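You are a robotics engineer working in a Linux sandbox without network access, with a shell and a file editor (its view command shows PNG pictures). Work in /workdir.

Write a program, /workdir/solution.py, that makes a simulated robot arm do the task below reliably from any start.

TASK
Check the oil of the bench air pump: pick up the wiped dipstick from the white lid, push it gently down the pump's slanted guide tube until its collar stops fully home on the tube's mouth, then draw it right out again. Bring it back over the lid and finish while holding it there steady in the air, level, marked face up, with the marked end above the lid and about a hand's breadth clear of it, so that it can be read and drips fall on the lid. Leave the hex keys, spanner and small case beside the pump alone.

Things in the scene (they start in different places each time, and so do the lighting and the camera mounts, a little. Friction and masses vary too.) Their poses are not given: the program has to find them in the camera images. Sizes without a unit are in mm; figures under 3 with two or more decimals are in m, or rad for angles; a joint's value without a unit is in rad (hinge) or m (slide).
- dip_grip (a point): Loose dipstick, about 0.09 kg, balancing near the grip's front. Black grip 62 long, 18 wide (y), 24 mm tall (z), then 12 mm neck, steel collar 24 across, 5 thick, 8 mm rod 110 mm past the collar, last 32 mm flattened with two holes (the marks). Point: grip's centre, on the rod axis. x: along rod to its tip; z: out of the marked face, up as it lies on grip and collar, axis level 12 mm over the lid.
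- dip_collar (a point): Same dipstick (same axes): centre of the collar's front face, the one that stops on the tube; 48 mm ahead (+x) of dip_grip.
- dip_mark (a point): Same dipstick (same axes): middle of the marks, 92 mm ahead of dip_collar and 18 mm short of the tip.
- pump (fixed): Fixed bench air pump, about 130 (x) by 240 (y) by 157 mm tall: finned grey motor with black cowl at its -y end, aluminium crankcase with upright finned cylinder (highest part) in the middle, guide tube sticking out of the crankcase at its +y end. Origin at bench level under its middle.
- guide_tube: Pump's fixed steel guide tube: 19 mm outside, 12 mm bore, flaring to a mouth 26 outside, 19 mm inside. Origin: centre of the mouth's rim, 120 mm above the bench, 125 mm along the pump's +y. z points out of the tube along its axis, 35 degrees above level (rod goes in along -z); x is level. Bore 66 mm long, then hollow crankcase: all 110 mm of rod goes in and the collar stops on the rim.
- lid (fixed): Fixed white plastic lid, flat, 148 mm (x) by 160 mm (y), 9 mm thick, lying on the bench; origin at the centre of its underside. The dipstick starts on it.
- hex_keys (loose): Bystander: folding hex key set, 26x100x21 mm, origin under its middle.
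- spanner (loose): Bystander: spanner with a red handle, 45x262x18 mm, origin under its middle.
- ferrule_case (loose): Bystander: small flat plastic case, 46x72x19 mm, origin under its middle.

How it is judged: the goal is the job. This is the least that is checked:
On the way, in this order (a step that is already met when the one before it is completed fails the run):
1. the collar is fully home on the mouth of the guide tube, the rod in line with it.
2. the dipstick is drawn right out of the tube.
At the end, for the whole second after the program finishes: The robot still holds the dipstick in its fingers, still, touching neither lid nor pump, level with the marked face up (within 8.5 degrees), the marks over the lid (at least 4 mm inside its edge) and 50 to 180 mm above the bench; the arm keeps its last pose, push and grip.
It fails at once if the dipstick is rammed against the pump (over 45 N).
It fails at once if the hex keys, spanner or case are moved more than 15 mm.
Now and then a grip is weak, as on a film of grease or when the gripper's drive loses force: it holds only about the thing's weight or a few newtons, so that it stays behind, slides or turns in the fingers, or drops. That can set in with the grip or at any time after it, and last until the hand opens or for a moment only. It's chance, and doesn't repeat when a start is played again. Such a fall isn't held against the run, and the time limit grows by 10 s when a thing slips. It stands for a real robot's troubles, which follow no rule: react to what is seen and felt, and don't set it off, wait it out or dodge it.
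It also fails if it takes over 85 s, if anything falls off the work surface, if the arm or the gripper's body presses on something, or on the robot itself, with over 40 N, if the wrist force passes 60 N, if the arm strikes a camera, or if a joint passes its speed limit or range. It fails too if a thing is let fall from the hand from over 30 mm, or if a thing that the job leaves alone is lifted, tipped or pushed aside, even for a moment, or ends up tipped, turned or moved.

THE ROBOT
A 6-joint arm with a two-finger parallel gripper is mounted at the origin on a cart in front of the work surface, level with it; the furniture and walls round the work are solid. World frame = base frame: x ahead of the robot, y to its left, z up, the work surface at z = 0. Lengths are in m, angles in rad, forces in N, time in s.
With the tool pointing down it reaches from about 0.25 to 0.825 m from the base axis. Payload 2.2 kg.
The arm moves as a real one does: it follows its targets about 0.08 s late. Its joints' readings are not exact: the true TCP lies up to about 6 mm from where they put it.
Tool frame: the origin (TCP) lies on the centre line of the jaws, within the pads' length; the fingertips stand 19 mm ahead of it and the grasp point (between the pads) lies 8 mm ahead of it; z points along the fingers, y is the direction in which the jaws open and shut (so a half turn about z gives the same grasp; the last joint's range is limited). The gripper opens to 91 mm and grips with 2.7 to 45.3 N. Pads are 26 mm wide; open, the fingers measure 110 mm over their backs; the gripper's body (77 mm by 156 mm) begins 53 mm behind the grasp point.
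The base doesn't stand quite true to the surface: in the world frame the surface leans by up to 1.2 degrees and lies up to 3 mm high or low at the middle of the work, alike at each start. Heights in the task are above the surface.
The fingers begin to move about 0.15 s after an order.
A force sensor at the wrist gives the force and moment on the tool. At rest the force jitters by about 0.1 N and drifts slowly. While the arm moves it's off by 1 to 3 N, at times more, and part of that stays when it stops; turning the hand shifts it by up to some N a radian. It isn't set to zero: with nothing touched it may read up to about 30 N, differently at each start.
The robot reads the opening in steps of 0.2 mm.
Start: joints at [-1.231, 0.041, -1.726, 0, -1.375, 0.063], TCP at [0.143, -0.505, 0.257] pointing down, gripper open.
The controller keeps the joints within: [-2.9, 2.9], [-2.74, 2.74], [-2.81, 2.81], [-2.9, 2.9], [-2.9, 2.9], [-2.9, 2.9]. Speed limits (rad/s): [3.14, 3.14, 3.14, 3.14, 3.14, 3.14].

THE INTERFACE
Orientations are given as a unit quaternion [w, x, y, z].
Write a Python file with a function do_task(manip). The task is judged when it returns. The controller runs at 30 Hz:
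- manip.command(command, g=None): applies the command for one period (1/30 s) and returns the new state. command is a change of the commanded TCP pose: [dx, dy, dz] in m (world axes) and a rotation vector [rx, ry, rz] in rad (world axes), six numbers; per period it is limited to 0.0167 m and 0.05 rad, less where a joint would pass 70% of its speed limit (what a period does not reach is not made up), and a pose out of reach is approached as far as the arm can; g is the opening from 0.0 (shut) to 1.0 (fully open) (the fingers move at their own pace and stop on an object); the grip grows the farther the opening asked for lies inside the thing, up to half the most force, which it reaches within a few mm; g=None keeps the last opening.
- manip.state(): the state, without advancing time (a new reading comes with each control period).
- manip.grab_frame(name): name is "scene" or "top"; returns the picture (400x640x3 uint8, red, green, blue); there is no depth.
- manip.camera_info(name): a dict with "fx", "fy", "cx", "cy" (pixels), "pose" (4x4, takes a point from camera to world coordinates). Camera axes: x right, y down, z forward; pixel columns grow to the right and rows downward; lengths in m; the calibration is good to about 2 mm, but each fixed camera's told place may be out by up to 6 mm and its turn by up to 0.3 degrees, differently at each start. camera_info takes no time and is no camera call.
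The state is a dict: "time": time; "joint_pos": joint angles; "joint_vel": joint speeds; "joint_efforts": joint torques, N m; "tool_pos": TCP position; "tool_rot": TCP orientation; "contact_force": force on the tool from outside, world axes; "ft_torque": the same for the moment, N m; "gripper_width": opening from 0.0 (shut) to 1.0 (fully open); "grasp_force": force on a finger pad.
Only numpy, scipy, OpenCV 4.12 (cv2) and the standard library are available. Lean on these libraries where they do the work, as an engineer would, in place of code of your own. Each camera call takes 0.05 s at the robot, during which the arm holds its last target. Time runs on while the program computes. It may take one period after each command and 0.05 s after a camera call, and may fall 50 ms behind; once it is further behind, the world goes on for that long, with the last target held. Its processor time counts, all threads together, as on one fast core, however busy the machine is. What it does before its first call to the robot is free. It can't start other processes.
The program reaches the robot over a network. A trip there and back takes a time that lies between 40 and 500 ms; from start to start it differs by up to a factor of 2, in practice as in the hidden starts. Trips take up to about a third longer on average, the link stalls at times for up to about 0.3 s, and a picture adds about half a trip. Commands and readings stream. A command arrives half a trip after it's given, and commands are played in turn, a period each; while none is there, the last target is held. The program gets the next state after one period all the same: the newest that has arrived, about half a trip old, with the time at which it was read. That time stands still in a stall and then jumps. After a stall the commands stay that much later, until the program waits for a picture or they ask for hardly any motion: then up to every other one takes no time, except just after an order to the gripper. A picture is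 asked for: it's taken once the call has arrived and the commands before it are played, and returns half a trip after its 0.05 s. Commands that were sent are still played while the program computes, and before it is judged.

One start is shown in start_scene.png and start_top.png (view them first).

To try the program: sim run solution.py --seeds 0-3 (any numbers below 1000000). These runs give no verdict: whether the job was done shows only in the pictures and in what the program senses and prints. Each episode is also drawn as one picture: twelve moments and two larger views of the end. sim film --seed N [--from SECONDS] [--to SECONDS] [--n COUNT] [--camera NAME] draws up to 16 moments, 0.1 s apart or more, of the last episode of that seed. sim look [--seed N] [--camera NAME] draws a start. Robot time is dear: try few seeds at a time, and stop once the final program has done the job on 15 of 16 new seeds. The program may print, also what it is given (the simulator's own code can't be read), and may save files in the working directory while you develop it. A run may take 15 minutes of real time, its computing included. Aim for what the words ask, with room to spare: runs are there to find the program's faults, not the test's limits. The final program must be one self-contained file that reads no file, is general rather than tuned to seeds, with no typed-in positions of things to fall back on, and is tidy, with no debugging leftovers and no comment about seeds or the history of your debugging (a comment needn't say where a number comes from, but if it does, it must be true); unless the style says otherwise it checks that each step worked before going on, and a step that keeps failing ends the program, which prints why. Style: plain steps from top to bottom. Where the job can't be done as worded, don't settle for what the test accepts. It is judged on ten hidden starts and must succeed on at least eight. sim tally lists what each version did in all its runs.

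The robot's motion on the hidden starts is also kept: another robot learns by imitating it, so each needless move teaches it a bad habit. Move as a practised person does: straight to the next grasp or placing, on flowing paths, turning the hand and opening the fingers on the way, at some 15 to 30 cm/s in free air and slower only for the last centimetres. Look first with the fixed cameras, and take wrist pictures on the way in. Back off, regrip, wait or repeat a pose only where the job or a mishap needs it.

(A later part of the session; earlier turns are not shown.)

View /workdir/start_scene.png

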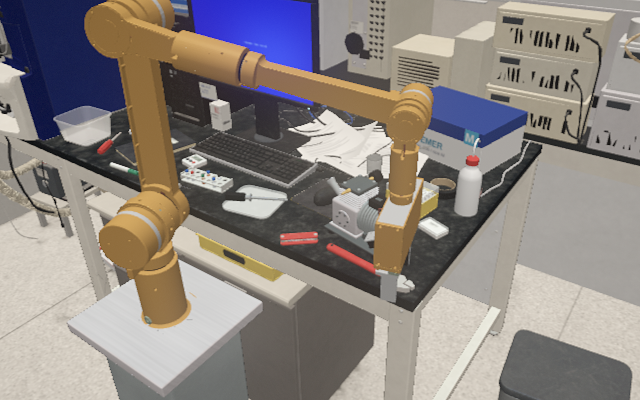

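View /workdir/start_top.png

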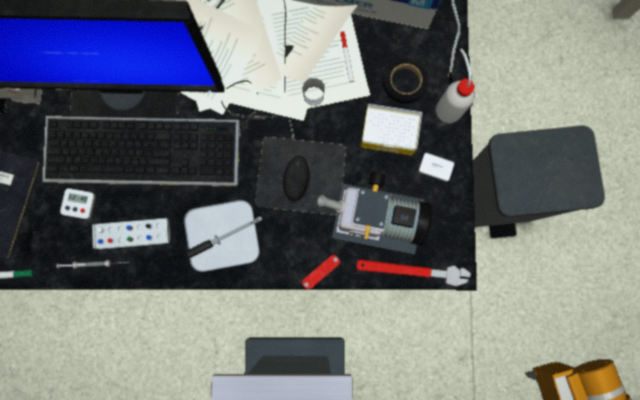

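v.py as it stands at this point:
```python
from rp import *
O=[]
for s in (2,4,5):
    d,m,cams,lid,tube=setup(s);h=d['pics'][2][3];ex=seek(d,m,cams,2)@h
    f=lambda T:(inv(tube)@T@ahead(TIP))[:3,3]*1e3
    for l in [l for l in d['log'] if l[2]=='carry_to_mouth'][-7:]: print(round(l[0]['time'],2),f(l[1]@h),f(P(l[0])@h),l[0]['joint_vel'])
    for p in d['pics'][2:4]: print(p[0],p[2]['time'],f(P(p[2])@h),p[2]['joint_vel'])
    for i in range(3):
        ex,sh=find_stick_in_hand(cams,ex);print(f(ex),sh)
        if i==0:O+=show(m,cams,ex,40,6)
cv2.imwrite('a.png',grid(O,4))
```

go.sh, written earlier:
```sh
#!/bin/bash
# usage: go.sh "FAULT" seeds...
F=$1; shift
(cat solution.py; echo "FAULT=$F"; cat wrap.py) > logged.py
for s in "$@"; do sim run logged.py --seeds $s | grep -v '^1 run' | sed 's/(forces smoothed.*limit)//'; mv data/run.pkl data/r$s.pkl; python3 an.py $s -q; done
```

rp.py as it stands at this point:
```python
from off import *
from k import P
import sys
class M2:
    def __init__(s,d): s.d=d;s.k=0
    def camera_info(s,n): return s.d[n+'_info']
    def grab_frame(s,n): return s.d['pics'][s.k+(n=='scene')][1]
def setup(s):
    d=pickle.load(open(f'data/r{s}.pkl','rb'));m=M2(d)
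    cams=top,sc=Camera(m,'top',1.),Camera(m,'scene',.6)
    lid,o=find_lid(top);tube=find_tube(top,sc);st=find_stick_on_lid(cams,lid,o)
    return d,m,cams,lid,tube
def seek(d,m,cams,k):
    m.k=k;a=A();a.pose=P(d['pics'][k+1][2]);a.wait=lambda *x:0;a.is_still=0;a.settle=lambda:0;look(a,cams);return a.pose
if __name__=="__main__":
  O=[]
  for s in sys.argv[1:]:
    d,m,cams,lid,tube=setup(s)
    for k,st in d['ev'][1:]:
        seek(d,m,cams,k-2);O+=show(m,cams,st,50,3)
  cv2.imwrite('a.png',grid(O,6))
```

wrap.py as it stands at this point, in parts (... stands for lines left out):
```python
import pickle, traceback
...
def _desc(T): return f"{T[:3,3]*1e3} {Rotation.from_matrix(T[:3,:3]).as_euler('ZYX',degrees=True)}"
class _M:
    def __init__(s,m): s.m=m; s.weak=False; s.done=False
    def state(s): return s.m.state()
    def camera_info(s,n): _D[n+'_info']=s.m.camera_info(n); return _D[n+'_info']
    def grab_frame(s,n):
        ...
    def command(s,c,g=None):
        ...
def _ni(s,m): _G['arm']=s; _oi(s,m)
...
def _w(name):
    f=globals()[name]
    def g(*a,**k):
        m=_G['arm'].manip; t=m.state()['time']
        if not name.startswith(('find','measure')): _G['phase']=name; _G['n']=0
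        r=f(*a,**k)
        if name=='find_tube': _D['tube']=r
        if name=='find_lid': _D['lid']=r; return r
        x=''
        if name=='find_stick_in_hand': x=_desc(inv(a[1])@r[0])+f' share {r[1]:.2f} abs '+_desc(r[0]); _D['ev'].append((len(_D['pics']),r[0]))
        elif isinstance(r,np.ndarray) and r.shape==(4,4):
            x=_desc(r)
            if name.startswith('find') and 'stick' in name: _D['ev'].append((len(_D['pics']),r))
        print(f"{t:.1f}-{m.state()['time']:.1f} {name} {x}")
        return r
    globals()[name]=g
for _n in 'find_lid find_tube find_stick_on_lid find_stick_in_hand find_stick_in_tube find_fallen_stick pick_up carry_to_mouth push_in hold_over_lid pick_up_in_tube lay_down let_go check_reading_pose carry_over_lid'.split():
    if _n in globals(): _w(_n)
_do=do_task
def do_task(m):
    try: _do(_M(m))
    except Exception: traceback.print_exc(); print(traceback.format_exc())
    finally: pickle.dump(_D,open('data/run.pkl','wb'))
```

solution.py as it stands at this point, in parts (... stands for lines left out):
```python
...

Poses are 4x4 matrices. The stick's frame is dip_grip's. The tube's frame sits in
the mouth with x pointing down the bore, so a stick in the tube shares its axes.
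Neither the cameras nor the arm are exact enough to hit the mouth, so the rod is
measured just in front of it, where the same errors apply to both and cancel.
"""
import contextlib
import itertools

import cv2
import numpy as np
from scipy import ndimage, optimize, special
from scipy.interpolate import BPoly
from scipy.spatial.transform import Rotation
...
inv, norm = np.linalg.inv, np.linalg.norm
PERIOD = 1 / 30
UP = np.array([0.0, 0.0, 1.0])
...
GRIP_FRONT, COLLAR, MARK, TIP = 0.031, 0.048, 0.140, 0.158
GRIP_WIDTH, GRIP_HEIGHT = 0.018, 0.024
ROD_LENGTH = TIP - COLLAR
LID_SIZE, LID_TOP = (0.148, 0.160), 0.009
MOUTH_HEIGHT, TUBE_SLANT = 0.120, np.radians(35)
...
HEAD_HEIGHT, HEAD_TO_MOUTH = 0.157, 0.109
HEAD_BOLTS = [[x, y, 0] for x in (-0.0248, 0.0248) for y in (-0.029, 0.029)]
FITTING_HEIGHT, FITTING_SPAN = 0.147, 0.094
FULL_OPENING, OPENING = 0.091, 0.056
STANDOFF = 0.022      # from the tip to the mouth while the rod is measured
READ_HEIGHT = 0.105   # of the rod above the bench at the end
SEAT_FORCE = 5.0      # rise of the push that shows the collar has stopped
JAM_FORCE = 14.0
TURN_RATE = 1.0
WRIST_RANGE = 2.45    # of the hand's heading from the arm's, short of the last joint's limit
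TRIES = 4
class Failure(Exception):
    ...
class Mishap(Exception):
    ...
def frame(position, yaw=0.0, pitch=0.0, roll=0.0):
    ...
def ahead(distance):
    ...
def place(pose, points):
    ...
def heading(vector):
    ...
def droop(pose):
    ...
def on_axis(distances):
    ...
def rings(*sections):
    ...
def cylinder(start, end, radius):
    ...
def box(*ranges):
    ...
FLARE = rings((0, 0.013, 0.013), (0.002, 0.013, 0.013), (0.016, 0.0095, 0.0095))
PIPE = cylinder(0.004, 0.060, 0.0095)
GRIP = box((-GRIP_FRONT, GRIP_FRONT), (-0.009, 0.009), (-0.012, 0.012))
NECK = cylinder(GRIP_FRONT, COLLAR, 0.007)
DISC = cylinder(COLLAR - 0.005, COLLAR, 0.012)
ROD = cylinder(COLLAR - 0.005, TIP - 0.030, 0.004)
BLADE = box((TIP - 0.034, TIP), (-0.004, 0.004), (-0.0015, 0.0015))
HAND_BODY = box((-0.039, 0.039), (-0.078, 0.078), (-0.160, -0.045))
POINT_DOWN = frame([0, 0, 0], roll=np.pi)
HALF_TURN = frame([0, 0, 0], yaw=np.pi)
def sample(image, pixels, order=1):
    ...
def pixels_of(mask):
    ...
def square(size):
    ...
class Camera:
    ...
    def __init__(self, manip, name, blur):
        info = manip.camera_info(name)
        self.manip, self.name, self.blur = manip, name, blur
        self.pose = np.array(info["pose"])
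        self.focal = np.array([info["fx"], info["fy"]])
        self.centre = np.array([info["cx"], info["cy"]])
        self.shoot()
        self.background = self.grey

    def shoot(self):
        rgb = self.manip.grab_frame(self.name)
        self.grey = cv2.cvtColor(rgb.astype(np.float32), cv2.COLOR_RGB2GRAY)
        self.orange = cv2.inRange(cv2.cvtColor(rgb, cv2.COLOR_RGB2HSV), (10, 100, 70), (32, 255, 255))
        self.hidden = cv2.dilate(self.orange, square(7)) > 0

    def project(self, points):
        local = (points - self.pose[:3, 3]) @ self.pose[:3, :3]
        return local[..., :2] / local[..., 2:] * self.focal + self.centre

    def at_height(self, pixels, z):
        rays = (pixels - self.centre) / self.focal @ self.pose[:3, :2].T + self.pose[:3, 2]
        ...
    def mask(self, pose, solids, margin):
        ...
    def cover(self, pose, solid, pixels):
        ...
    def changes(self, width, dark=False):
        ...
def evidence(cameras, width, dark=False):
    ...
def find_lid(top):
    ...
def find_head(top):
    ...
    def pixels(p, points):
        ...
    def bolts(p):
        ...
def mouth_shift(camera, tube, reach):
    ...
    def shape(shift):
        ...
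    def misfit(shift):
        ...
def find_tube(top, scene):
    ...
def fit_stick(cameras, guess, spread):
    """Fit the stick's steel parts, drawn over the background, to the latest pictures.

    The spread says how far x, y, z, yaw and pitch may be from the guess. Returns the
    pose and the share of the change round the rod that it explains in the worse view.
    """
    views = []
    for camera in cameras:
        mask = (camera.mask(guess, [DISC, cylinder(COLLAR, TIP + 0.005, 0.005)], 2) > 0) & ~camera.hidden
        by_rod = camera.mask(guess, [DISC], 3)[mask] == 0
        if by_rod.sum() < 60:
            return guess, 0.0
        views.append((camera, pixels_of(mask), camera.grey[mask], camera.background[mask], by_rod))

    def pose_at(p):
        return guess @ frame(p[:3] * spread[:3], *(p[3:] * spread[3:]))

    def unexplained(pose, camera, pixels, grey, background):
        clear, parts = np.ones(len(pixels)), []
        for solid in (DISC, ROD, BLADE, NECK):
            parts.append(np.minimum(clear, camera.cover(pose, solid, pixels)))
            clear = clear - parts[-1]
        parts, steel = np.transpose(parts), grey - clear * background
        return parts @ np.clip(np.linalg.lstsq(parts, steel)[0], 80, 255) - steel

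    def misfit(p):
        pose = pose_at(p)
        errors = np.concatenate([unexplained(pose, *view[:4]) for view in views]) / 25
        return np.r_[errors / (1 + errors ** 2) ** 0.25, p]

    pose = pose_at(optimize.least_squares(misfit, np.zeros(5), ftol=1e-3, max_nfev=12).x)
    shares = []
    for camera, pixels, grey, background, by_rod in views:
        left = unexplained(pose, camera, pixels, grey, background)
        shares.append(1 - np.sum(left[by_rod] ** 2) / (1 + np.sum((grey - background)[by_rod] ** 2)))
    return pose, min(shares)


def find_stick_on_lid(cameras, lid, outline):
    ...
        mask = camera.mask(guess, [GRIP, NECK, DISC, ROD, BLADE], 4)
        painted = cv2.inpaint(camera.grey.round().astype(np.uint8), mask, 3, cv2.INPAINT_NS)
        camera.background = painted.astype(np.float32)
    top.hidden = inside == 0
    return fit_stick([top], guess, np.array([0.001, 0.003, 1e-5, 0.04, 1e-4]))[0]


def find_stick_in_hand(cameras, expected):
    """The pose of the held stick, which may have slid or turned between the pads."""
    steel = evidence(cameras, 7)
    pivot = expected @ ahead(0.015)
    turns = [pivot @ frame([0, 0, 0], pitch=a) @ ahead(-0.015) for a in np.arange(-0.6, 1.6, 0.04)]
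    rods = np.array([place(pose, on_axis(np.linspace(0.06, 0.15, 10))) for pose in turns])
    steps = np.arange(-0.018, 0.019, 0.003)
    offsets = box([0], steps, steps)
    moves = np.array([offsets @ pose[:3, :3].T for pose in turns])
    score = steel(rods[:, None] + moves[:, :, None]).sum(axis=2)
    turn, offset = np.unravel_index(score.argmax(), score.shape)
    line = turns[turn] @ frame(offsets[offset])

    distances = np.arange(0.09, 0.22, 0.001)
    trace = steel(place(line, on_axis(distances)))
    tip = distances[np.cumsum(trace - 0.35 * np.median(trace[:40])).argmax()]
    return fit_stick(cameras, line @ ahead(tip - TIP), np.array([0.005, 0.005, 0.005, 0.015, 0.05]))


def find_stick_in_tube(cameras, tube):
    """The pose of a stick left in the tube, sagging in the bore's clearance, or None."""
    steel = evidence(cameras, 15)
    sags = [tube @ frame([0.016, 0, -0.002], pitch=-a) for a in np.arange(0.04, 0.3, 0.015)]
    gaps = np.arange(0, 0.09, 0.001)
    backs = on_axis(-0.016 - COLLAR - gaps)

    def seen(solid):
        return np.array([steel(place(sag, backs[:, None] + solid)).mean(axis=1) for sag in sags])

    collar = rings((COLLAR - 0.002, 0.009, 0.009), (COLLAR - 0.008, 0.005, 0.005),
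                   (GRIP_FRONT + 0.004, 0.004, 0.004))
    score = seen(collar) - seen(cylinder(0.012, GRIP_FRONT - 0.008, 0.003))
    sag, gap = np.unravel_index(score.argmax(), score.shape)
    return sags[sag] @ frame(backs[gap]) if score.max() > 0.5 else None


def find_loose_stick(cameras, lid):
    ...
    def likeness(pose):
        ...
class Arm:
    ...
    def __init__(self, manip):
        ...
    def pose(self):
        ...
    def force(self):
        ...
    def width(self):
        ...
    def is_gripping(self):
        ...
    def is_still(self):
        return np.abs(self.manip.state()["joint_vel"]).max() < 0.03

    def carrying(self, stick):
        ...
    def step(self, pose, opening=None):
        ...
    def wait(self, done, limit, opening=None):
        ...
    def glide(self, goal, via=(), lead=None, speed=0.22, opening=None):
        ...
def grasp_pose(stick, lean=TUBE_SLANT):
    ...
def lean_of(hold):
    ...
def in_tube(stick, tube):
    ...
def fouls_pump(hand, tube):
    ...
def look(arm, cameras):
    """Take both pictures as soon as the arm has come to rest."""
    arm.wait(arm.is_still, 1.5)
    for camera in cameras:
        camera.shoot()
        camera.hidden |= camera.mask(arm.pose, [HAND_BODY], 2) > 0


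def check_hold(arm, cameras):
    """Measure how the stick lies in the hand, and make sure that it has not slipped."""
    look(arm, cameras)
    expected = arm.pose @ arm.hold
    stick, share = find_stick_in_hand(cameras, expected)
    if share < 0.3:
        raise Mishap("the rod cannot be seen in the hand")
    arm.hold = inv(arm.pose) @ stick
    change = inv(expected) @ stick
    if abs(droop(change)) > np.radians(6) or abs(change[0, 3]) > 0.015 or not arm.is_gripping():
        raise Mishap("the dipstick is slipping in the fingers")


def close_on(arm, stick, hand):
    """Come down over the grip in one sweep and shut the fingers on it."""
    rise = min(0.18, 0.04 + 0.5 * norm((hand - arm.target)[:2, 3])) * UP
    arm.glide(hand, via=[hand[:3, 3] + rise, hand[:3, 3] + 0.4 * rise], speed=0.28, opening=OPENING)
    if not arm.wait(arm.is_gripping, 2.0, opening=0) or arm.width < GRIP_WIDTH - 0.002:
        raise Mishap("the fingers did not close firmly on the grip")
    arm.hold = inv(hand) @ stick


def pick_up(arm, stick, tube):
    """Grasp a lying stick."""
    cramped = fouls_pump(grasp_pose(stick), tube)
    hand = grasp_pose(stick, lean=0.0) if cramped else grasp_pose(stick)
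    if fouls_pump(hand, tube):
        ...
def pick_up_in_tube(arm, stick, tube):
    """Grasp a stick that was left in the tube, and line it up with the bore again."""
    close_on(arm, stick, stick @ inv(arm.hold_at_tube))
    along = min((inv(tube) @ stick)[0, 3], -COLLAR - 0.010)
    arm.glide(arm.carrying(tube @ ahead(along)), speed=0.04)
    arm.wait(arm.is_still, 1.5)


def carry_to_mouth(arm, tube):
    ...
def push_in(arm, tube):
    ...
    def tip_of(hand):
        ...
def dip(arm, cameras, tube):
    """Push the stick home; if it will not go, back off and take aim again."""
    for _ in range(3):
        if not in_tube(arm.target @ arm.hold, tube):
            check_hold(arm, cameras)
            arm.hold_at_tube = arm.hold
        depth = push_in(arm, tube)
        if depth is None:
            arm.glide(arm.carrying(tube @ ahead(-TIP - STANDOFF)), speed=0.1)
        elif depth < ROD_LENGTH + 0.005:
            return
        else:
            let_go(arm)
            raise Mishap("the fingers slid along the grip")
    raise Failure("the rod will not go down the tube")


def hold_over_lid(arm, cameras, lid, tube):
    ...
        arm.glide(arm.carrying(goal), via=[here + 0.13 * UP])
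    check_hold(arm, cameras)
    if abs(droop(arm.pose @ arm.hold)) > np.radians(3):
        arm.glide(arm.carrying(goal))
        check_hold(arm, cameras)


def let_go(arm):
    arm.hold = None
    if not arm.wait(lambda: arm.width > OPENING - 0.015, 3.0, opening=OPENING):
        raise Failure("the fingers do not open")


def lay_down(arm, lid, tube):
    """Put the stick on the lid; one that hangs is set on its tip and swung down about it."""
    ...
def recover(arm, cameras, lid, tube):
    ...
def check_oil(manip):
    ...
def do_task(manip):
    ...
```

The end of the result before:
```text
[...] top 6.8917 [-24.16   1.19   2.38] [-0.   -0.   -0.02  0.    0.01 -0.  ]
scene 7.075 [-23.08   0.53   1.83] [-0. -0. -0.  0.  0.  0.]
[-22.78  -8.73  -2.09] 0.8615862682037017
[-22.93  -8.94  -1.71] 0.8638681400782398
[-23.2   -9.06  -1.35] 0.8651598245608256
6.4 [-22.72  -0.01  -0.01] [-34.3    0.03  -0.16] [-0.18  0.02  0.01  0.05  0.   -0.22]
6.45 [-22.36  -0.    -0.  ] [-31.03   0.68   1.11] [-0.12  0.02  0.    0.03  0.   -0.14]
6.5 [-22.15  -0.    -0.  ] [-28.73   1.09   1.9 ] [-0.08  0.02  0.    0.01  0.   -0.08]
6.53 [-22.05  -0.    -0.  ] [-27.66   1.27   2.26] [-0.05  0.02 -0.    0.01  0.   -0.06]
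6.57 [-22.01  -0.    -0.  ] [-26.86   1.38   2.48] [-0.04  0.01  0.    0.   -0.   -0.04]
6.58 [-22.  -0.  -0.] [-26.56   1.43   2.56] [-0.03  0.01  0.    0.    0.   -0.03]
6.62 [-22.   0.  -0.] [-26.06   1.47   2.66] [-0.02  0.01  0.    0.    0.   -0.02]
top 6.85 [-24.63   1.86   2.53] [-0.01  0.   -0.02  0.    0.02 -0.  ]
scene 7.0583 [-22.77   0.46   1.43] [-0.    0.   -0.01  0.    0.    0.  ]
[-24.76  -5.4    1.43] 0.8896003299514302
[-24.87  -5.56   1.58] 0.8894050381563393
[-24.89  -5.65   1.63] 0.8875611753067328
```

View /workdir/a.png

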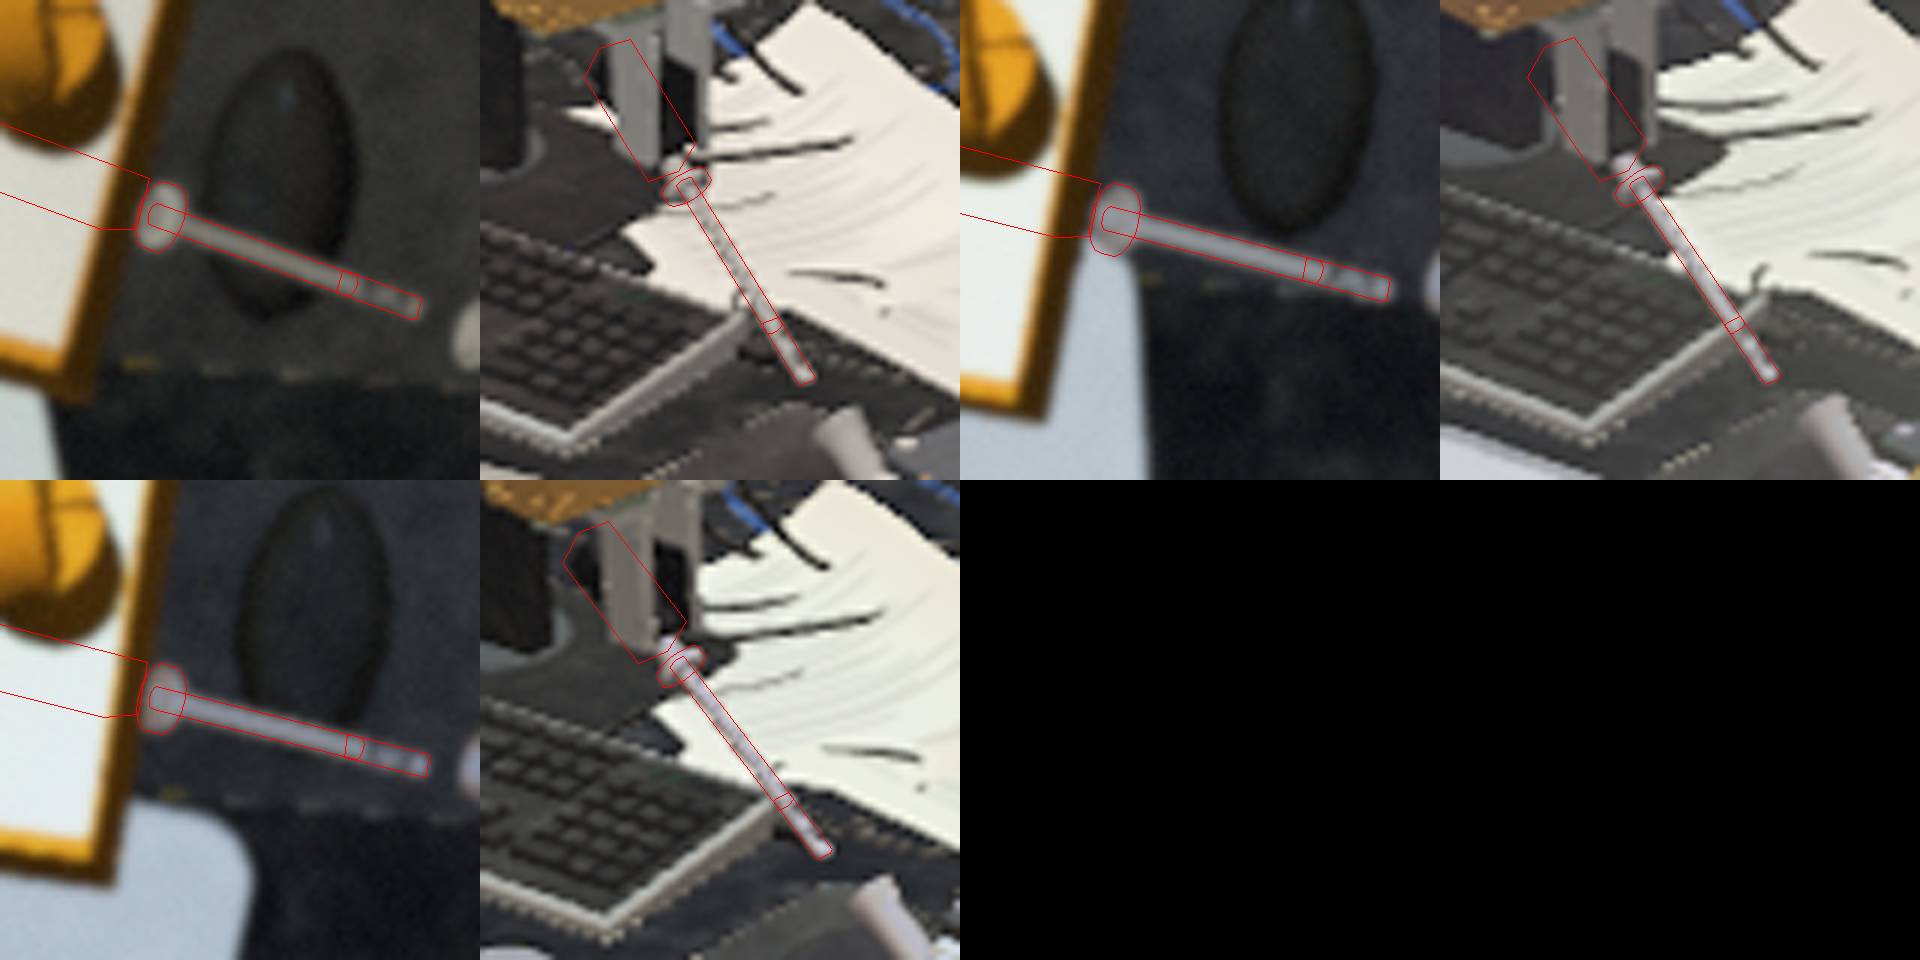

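```bash
cd /workdir; python3 - <<'E'
import pickle,numpy as np
for s in (1,6):
    L=pickle.load(open(f'data/r{s}.pkl','rb'))['log']
    print([(round(l[0]['time'],1),round(l[0]['grasp_force'],1)) for l in L[120:370:12]])
E
cat > ed.py <<'E'
s=open('solution.py').read()
def R(a,b):
    global s
    assert s.count(a)==1,a
    s=s.replace(a,b)
R('import itertools','import copy\nimport itertools')
R('''        return np.abs(self.manip.state()["joint_vel"]).max() < 0.03
''','''        return (np.abs(self.manip.state()["joint_vel"]).max() < 0.03
                and norm((self.pose - self.target)[:3, 3]) < 0.003)
''')
R('''    """Take both pictures as soon as the arm has come to rest."""
    arm.wait(arm.is_still, 1.5)
    for camera in cameras:
        camera.shoot()
        camera.hidden |= camera.mask(arm.pose, [HAND_BODY], 2) > 0
''','''    """Take both pictures as soon as the arm has come to rest."""
    arm.wait(arm.is_still, 1.0)
    for camera in cameras:
        camera.shoot()
        camera.hand = arm.pose
        camera.hidden |= camera.mask(camera.hand, [HAND_BODY], 2) > 0
''')
R('''        self.shoot()
        self.background = self.grey
''','''        self.hand = None    # the hand's pose in the latest picture
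        self.shoot()
        self.background = self.grey
''')
R('''    def project(self, points):''','''    def following(self, hand):
        """This view, moved along with the hand, which creeps on a little after a picture."""
        view = copy.copy(self)
        view.pose = hand @ inv(self.hand) @ self.pose
        return view

    def project(self, points):''')
R('find_stick_in_hand(cameras, expected)\n    if','find_stick_in_hand([camera.following(arm.pose) for camera in cameras], expected)\n    if')
R('ftol=1e-3, max_nfev=12','ftol=2e-4, max_nfev=15')
R('np.array([0.005, 0.005, 0.005, 0.015, 0.05])','np.array([0.01, 0.01, 0.01, 0.015, 0.1])')
R('''def find_stick_in_tube(cameras, tube):
    """The pose of a stick left in the tube, sagging in the bore's clearance, or None."""
    steel = evidence(cameras, 15)
    sags = [tube @ frame([0.016, 0, -0.002], pitch=-a) for a in np.arange(0.04, 0.3, 0.015)]
    gaps = np.arange(0, 0.09, 0.001)
    backs = on_axis(-0.016 - COLLAR - gaps)
''','''def resting_in(tube, sag=0.05):
    """The pose of a stick that is home in the tube and sags in the bore's clearance."""
    return tube @ frame([0.016, 0, -0.002], pitch=-sag) @ ahead(-0.016 - COLLAR)


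def find_stick_in_tube(cameras, tube):
    """The pose of a stick left anywhere along the tube, or None."""
    steel = evidence(cameras, 15)
    sags = [resting_in(tube, sag) for sag in np.arange(0.04, 0.3, 0.015)]
    backs = on_axis(-np.arange(0, 0.09, 0.001))
''')
R('''def close_on(arm, stick, hand):
    """Come down over the grip in one sweep and shut the fingers on it."""
    rise = min(0.18, 0.04 + 0.5 * norm((hand - arm.target)[:2, 3])) * UP
    arm.glide(hand, via=[hand[:3, 3] + rise, hand[:3, 3] + 0.4 * rise], speed=0.28, opening=OPENING)
''','''def close_on(arm, stick, hand):
    """Come down over the grip in one sweep, unless already astride it, and shut the fingers."""
    distance = norm((hand - arm.target)[:3, 3])
    if distance < 0.04:
        arm.glide(hand)
    else:
        rise = min(0.18, 0.7 * distance) * UP
        arm.glide(hand, via=[hand[:3, 3] + rise, hand[:3, 3] + 0.4 * rise], speed=0.28, opening=OPENING)
''')
R('-COLLAR - 0.010)','-COLLAR - 0.004)')
R('''speed=0.04)
    arm.wait(arm.is_still, 1.5)''','''speed=0.04)
    arm.wait(arm.is_still, 1.0)''')
R('''    """Push the stick home; if it will not go, back off and take aim again."""''','''    """Push the stick home. Aim again if it is blocked; grip afresh if the fingers slide."""''')
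R('''        if depth is None:
            arm.glide''','''        if depth is None:
            print("Mishap: the collar did not come home")
            arm.glide''')
R('''            let_go(arm)
            raise Mishap("the fingers slid along the grip")
''','''            print("Mishap: the fingers slid along the grip")
            let_go(arm)
            pick_up_in_tube(arm, resting_in(tube), tube)
''')
R('for _ in range(3):\n        if not in_tube','for _ in range(TRIES):\n        if not in_tube')
open('solution.py','w').write(s)
E
python3 ed.py
./go.sh "('carry_to_mouth',1,20,999)" 2;./go.sh "('carry_to_mouth',30,20,999)" 4; ./go.sh "('hold_over_lid',14,20,999)" 5;  ./go.sh "('carry_to_mouth',15,17.9,999)" 7; python3 rp.py 2 4 5 7
```

View /workdir/a.png

```text
[(4.4, 0.7), (4.8, 16.7), (5.2, 15.2), (5.6, 15.2), (6.0, 15.2), (6.9, 15.2), (7.3, 15.2), (7.7, 15.2), (8.0, 15.2), (8.5, 15.2), (8.8, 15.2), (9.2, 15.2), (9.7, 15.2), (10.1, 15.2), (10.4, 15.2), (10.9, 15.2), (11.2, 15.2), (11.7, 15.2), (12.0, 22.7), (12.5, 0.0), (12.9, 0.0)]
[(4.5, 0.0), (4.9, 22.5), (5.3, 22.6), (5.7, 22.6), (6.1, 22.6), (6.4, 22.6), (7.3, 22.6), (7.7, 22.6), (8.1, 22.6), (8.5, 22.6), (8.9, 22.6), (9.3, 22.6), (9.7, 22.7), (10.1, 22.7), (10.5, 22.6), (10.9, 22.6), (11.3, 22.6), (11.7, 22.6), (12.1, 22.6), (12.5, 22.6), (12.9, 22.7)]
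seed 2: ran (26.77 s, 0.29 s of it while the program computed)
  peaks : {'wrist_N': 49.4, 'joint_speed': 0.4}
  printed:
    0.5-0.5 find_tube [ 529.8 -101.9  120. ] [-105.6   35.     0. ]
    0.5-0.5 find_stick_on_lid [470. 195.  21.] [-76.6   0.   -0. ]
    0.5-4.9 pick_up 
      FAULT 4.9167
    4.9-6.9 carry_to_mouth 
    7.6-7.6 find_stick_in_hand [-3.9 15.  82.8] [ 0.  89.4  0. ] share 0.00 abs [572.1  -6.8 294.3] [ 74.4  55.7 180. ]
    Mishap: the rod cannot be seen in the hand
    7.6-10.3 lay_down 
    10.3-10.9 let_go 
    13.0-15.1 pick_up 
    15.1-17.1 carry_to_mouth 
    17.8-17.8 find_stick_in_hand [ 0.6 -0.2  1.9] [-0.9  1.7 -0. ] share 0.90 abs [569.3  38.4 225.9] [-106.6   36.6   -0.6]
    17.8-21.8 push_in 
    25.3-25.4 find_stick_in_hand [-2.   2.7  2.6] [ 0.2 -1.5 -0. ] share 0.90 abs [511.3 259.9 108.6] [-105.4   -1.6    0. ]
    21.8-25.4 hold_over_lid 
    Done: the dipstick has been dipped and is held level over the lid.
seed 2 drawn, picture: /workdir/pics/film_24_2.png
   seat: F [-11.82  -1.74   2.08] depth 110.5 lat [ 1.27 -0.04]; entry [-0.25 -0.73] maxlat push [1.21 2.34] pull [5.07 7.52] 3.0 maxq [2.32 2.62]
seed 4: ran (44.63 s, 0.59 s of it while the program computed)
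  peaks : {'wrist_N': 20.34, 'joint_speed': 0.67}
  printed:
    0.4-0.4 find_tube [511.8 -81.  120. ] [-101.1   35.     0. ]
    0.4-0.4 find_stick_on_lid [462.5 177.1  21. ] [-80.7   0.   -0. ]
    0.4-4.8 pick_up 
      FAULT 5.7583
    4.8-6.6 carry_to_mouth 
    7.4-7.4 find_stick_in_hand [11.5 12.8 32.2] [-5.7 30.2 -2.8] share -634.98 abs [547.5  33.5 244.2] [-112.7   64.8  -10.4]
    Mishap: the rod cannot be seen in the hand
    7.4-10.0 lay_down 
    10.0-10.4 let_go 
    12.5-14.9 pick_up 
    14.9-17.9 carry_to_mouth 
    18.5-18.6 find_stick_in_hand [-17.4 -10.5   8.1] [  0.6 -23.8  -0.2] share -1.14 abs [532.   74.8 241.7] [-100.6   11.1    0.2]
    Mishap: the rod cannot be seen in the hand
    18.6-21.1 lay_down 
    21.1-21.6 let_go 
    23.6-25.5 pick_up 
    25.5-27.4 carry_to_mouth 
    27.8-27.8 find_stick_in_hand [ -1.4 -10.3  -0.7] [-2.  -2.3 -0.1] share 0.84 abs [530.3  67.1 224.1] [-103.5   32.6   -1.5]
    27.8-31.7 push_in 
    36.5-36.6 find_stick_in_hand [-1.9  4.5  3.6] [ 0.8 -3.6 -0.1] share 0.22 abs [496.8  25.  373.7] [-91.5  -0.8  60.1]
    Mishap: the rod cannot be seen in the hand
    36.6-39.8 lay_down 
    39.8-40.3 let_go 
    43.1-43.1 find_stick_in_tube 
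    Stopped: the dipstick lies too close to the pump to be grasped
seed 4 drawn, picture: /workdir/pics/film_25_4.png
   seat: F [-9.06 -3.41  3.95] depth 110.0 lat [-0.08  0.32]; entry [0.45 1.45] maxlat push [3.08 3.86] pull [3.53 4.24] 2.2 maxq [2.34 2.89]
seed 5: ran (26.67 s, 0.28 s of it while the program computed)
  peaks : {'wrist_N': 8.56, 'joint_speed': 0.49}
  printed:
    0.5-0.5 find_tube [526.  -93.2 120. ] [-98.6  35.    0. ]
    0.5-0.6 find_stick_on_lid [477.9 147.1  21. ] [-114.    0.    0.]
    0.6-4.8 pick_up 
    4.8-6.6 carry_to_mouth 
    7.3-7.3 find_stick_in_hand [-1.9 -3.9  0.9] [-1.1  0.3  0. ] share 0.87 abs [544.6  53.8 226.1] [-99.9  35.2  -0.7]
    7.3-11.0 push_in 
      FAULT 11.4667
    14.2-14.3 find_stick_in_hand [-19.9  -8.3  -4.3] [ 9.  81.3  9.1] share -102.03 abs [477.5 227.6 101.9] [-90.1  81.1   8.7]
    Mishap: the rod cannot be seen in the hand
    14.3-16.2 lay_down 
    16.2-16.8 let_go 
    18.6-18.6 find_stick_in_tube [535.3 -31.8 156.7] [-98.6  32.7   0. ]
    18.6-22.2 pick_up_in_tube 
    25.2-25.3 find_stick_in_hand [-2.9  0.8 -2.9] [ 0.5 -2.4 -0. ] share 0.86 abs [484.3 209.4 103.5] [-98.2  -2.6  -0. ]
    22.2-25.3 hold_over_lid 
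    Done: the dipstick has been dipped and is held level over the lid.
seed 5 drawn, picture: /workdir/pics/film_26_5.png
   seat: F [-9.49 -2.21  0.39] depth 108.9 lat [ 0.93 -0.07]; entry [0.09 0.84] maxlat push [1.44 1.05] pull [5.59 6.53] 2.2 maxq [2.26 2.67]
seed 7: ran (31.63 s, 0.38 s of it while the program computed)
  peaks : {'wrist_N': 12.72, 'joint_speed': 0.43}
  printed:
    0.4-0.4 find_tube [521.2 -89.5 120. ] [-100.6   35.     0. ]
    0.4-0.5 find_stick_on_lid [482.2 193.2  21. ] [-89.9   0.   -0. ]
    0.5-5.0 pick_up 
      FAULT 5.4
    5.0-6.8 carry_to_mouth 
    7.6-7.6 find_stick_in_hand [-1.5 -6.4  6.5] [-0.9  2.3 -0.1] share 0.83 abs [541.5  53.8 230.5] [-101.7   37.2   -0.7]
    Mishap: the dipstick is slipping in the fingers
    7.6-10.3 lay_down 
    10.3-10.9 let_go 
    13.3-15.3 pick_up 
    Mishap: the dipstick slipped out of the fingers
    15.9-16.7 let_go 
    18.7-20.7 pick_up 
    20.7-22.6 carry_to_mouth 
    23.3-23.3 find_stick_in_hand [-0.6 -7.9  8. ] [-0.2  2.3 -0. ] share 0.86 abs [539.5  52.8 230.6] [-100.8   37.2   -0.2]
    23.3-26.8 push_in 
    30.2-30.3 find_stick_in_hand [ 1.   3.3 -2.2] [-0.2 -2.   0. ] share 0.86 abs [495.8 256.2 103.8] [-100.8   -2.1    0. ]
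    26.8-30.3 hold_over_lid 
    Done: the dipstick has been dipped and is held level over the lid.
seed 7 drawn, picture: /workdir/pics/film_27_7.png
   seat: F [-12.88  -2.44   4.94] depth 109.2 lat [-0.48  1.48]; entry [1.47 1.05] maxlat push [4.72 6.27] pull [5.56 4.94] 3.8 maxq [2.29 2.6 ]
```

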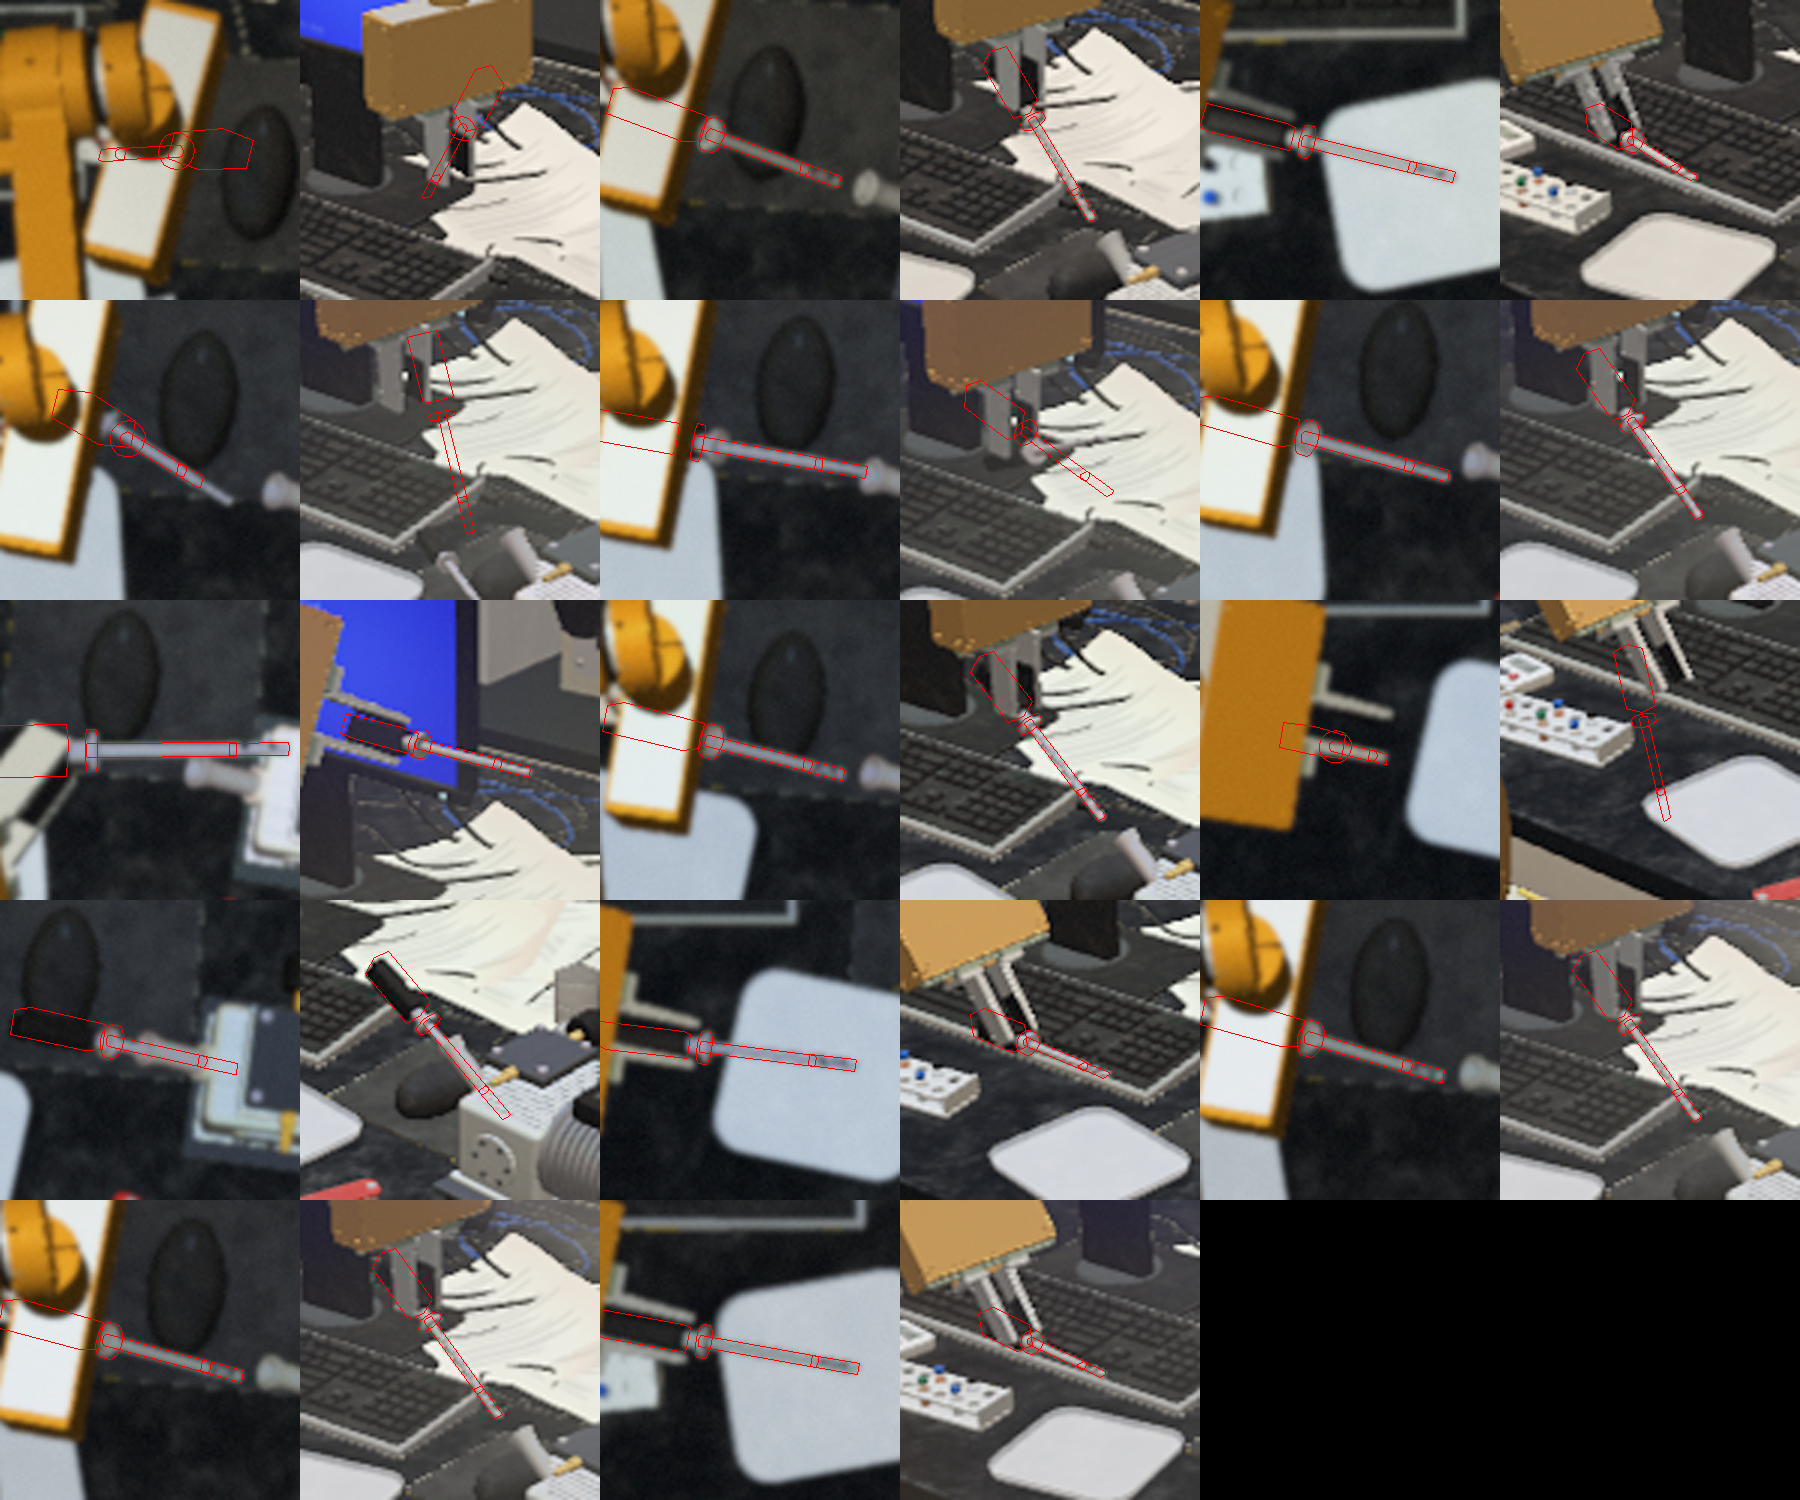

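```bash
cd /workdir; sed -i 's/find_fallen_stick/find_loose_stick/' wrap.py; for s in 2 4 5 7; do cp data/r$s.pkl data/rf$s.pkl; done
cat > v.py <<'E'
from rp import *
O=[]
for s in ('f2','f4','f7'):
    d,m,cams,lid,tube=setup(s)
    for k in range(2,len(d['pics']),2):
        T=seek(d,m,cams,k);h=d['pics'][k][3]
        if h is None:
            st=find_loose_stick(cams,lid);print(s,k,*desc(st));O+=show(m,cams,st,55,4)
        elif (s,k) in (('f4',6),('f7',2)):
            print(d['pics'][k][2]['gripper_width']*91)
            O+=show(m,cams,T@h,44,5)[1:]
            u=cams[1].project(place(T@h,[.08,0,0])).round().astype(int)
            df=np.clip(128+3*(m.grab_frame('scene').astype(int)-d['pics'][1][1]),0,255).astype(np.uint8)
            O.append(cv2.resize(df[u[1]-44:u[1]+44,u[0]-44:u[0]+44,::-1],None,fx=5,fy=5,interpolation=0))
cv2.imwrite('a.png',grid(O,4))
for l in d['log']:
    if 14.3<l[0]['time']<15.9: print(round(l[0]['time'],2),l[0]['tool_pos']*1e3,l[0]['contact_force'],round(l[0]['gripper_width']*91,1),round(l[0]['grasp_force'],1))
E
python3 v.py; sim film --seed 4 --from 5.5 --to 28 --camera top --n 12
```

View /workdir/a.png

```text
f2 4 [458.21 201.81  21.  ] [-68.42   0.     0.  ]
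f4 4 [606.47  81.51  12.  ] [-125.36   -7.35   -0.08]
23.060906701708277
f4 8 [481.6  183.07  21.  ] [-101.89    0.      0.  ]
f4 14 [429.49 -52.42  15.65] [101.37   0.7   -0.  ]
18.032588699080158
f7 4 [478.89 209.18  21.  ] [-101.48    0.      0.  ]
f7 6 [475.56 210.36  21.  ] [-100.84    0.      0.  ]
14.32 [476.59 202.84  64.24] [ 0.46 -4.14 -1.13] 56.0 0.0
14.35 [476.68 202.62  60.33] [ 1.75 -4.69 -1.3 ] 56.0 0.0
14.38 [476.8  202.26  55.86] [ 2.04 -3.45 -1.09] 56.0 0.0
14.42 [476.88 201.88  52.16] [ 1.76 -3.74 -0.9 ] 56.0 0.0
14.45 [476.9  201.48  49.15] [ 1.27 -4.26 -1.9 ] 56.0 0.0
14.47 [476.9  201.21  47.3 ] [ 0.97 -4.37 -0.78] 56.0 0.0
14.52 [476.91 200.79  44.9 ] [ 1.24 -3.94 -0.82] 56.0 0.0
14.55 [476.93 200.48  43.52] [ 1.74 -3.62 -0.86] 56.0 0.0
14.57 [476.95 200.27  42.74] [ 1.58 -3.91 -0.58] 56.0 0.0
14.61 [476.99 200.02  41.98] [ 1.32 -3.95 -1.15] 56.0 0.0
14.66 [477.05 199.72  41.28] [ 1.12 -3.82 -0.55] 56.0 0.0
14.69 [477.08 199.55  41.02] [ 1.4  -4.17 -0.24] 56.0 0.0
14.72 [477.1  199.41  40.87] [ 1.45 -4.21 -0.15] 56.0 0.0
14.75 [477.11 199.31  40.81] [ 1.38 -4.07 -0.18] 56.0 0.0
14.78 [477.12 199.2   40.76] [ 1.43 -4.23 -0.18] 56.0 0.0
14.82 [477.13 199.11  40.72] [ 1.66 -4.18 -0.02] 56.0 0.0
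14.85 [477.13 199.04  40.68] [ 1.64 -4.24 -0.05] 55.7 0.0
14.88 [477.11 198.97  40.65] [ 1.6  -4.33  0.02] 53.6 0.0
14.93 [477.11 198.9   40.61] [ 1.48 -4.17  0.  ] 49.9 0.0
14.96 [477.09 198.86  40.58] [ 1.8  -4.5  -0.19] 46.6 0.0
14.97 [477.09 198.84  40.58] [ 1.57 -4.54 -0.09] 44.9 0.0
15.01 [477.08 198.81  40.56] [ 1.74 -4.37 -0.11] 41.3 0.0
15.06 [477.07 198.78  40.53] [ 1.63 -4.3  -0.24] 35.9 0.0
15.08 [477.07 198.76  40.53] [ 1.63 -4.38  0.02] 33.1 0.0
15.12 [477.05 198.74  40.46] [ 1.86 -4.28  0.07] 29.5 0.0
15.12 [477.04 198.73  40.43] [ 1.81 -4.26 -0.09] 28.6 0.0
15.16 [477.06 198.67  40.34] [ 2.07 -4.36  0.2 ] 24.8 0.1
15.22 [477.02 198.62  40.19] [ 2.26 -4.53  0.08] 18.4 0.1
15.22 [477.02 198.62  40.19] [ 2.26 -4.53  0.08] 18.4 0.1
15.29 [477.   198.6   40.19] [ 1.17 -4.36  1.54] 17.9 22.6
15.3 [477.  198.6  40.2] [ 1.05 -4.31  1.53] 17.9 22.6
15.33 [477.  198.6  40.2] [ 1.03 -4.35  1.29] 17.9 22.6
15.38 [477.  198.6  40.2] [ 1.08 -4.31  1.61] 17.9 22.6
15.41 [476.99 198.61  40.19] [ 0.84 -4.27  1.22] 17.9 22.6
15.43 [476.99 198.61  40.17] [ 1.21 -4.05  0.53] 17.9 9.6
15.49 [476.99 198.61  40.15] [ 1.38 -4.15  0.11] 17.9 2.3
15.52 [476.99 198.61  40.15] [ 1.31 -4.04 -0.08] 17.9 2.1
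15.53 [476.99 198.61  40.15] [ 1.29 -4.09 -0.15] 17.9 2.0
15.56 [476.99 198.61  40.15] [ 1.33 -4.2   0.04] 17.9 2.0
15.62 [476.99 198.61  40.15] [ 1.52 -4.28  0.01] 17.9 2.0
15.63 [476.99 198.61  40.15] [ 1.29 -4.22 -0.07] 17.9 2.0
15.65 [476.99 198.61  40.15] [ 1.36 -4.11  0.04] 17.9 1.9
15.68 [477.   198.62  40.3 ] [ 1.05 -4.3  -1.37] 17.9 1.9
15.73 [477.22 198.49  42.67] [ 2.17 -4.76 -2.42] 17.9 1.9
15.78 [477.18 197.73  47.11] [ 2.74 -4.22 -0.98] 17.9 1.9
15.82 [477.6  196.78  53.33] [ 1.78 -4.16 -1.44] 17.9 1.9
15.85 [478.35 195.99  59.32] [ 1.79 -3.34  0.24] 15.8 0.0
15.88 [478.98 195.39  64.12] [ 1.91 -3.2   0.12] 10.2 0.0
picture: /workdir/pics/part_0_4.png
```

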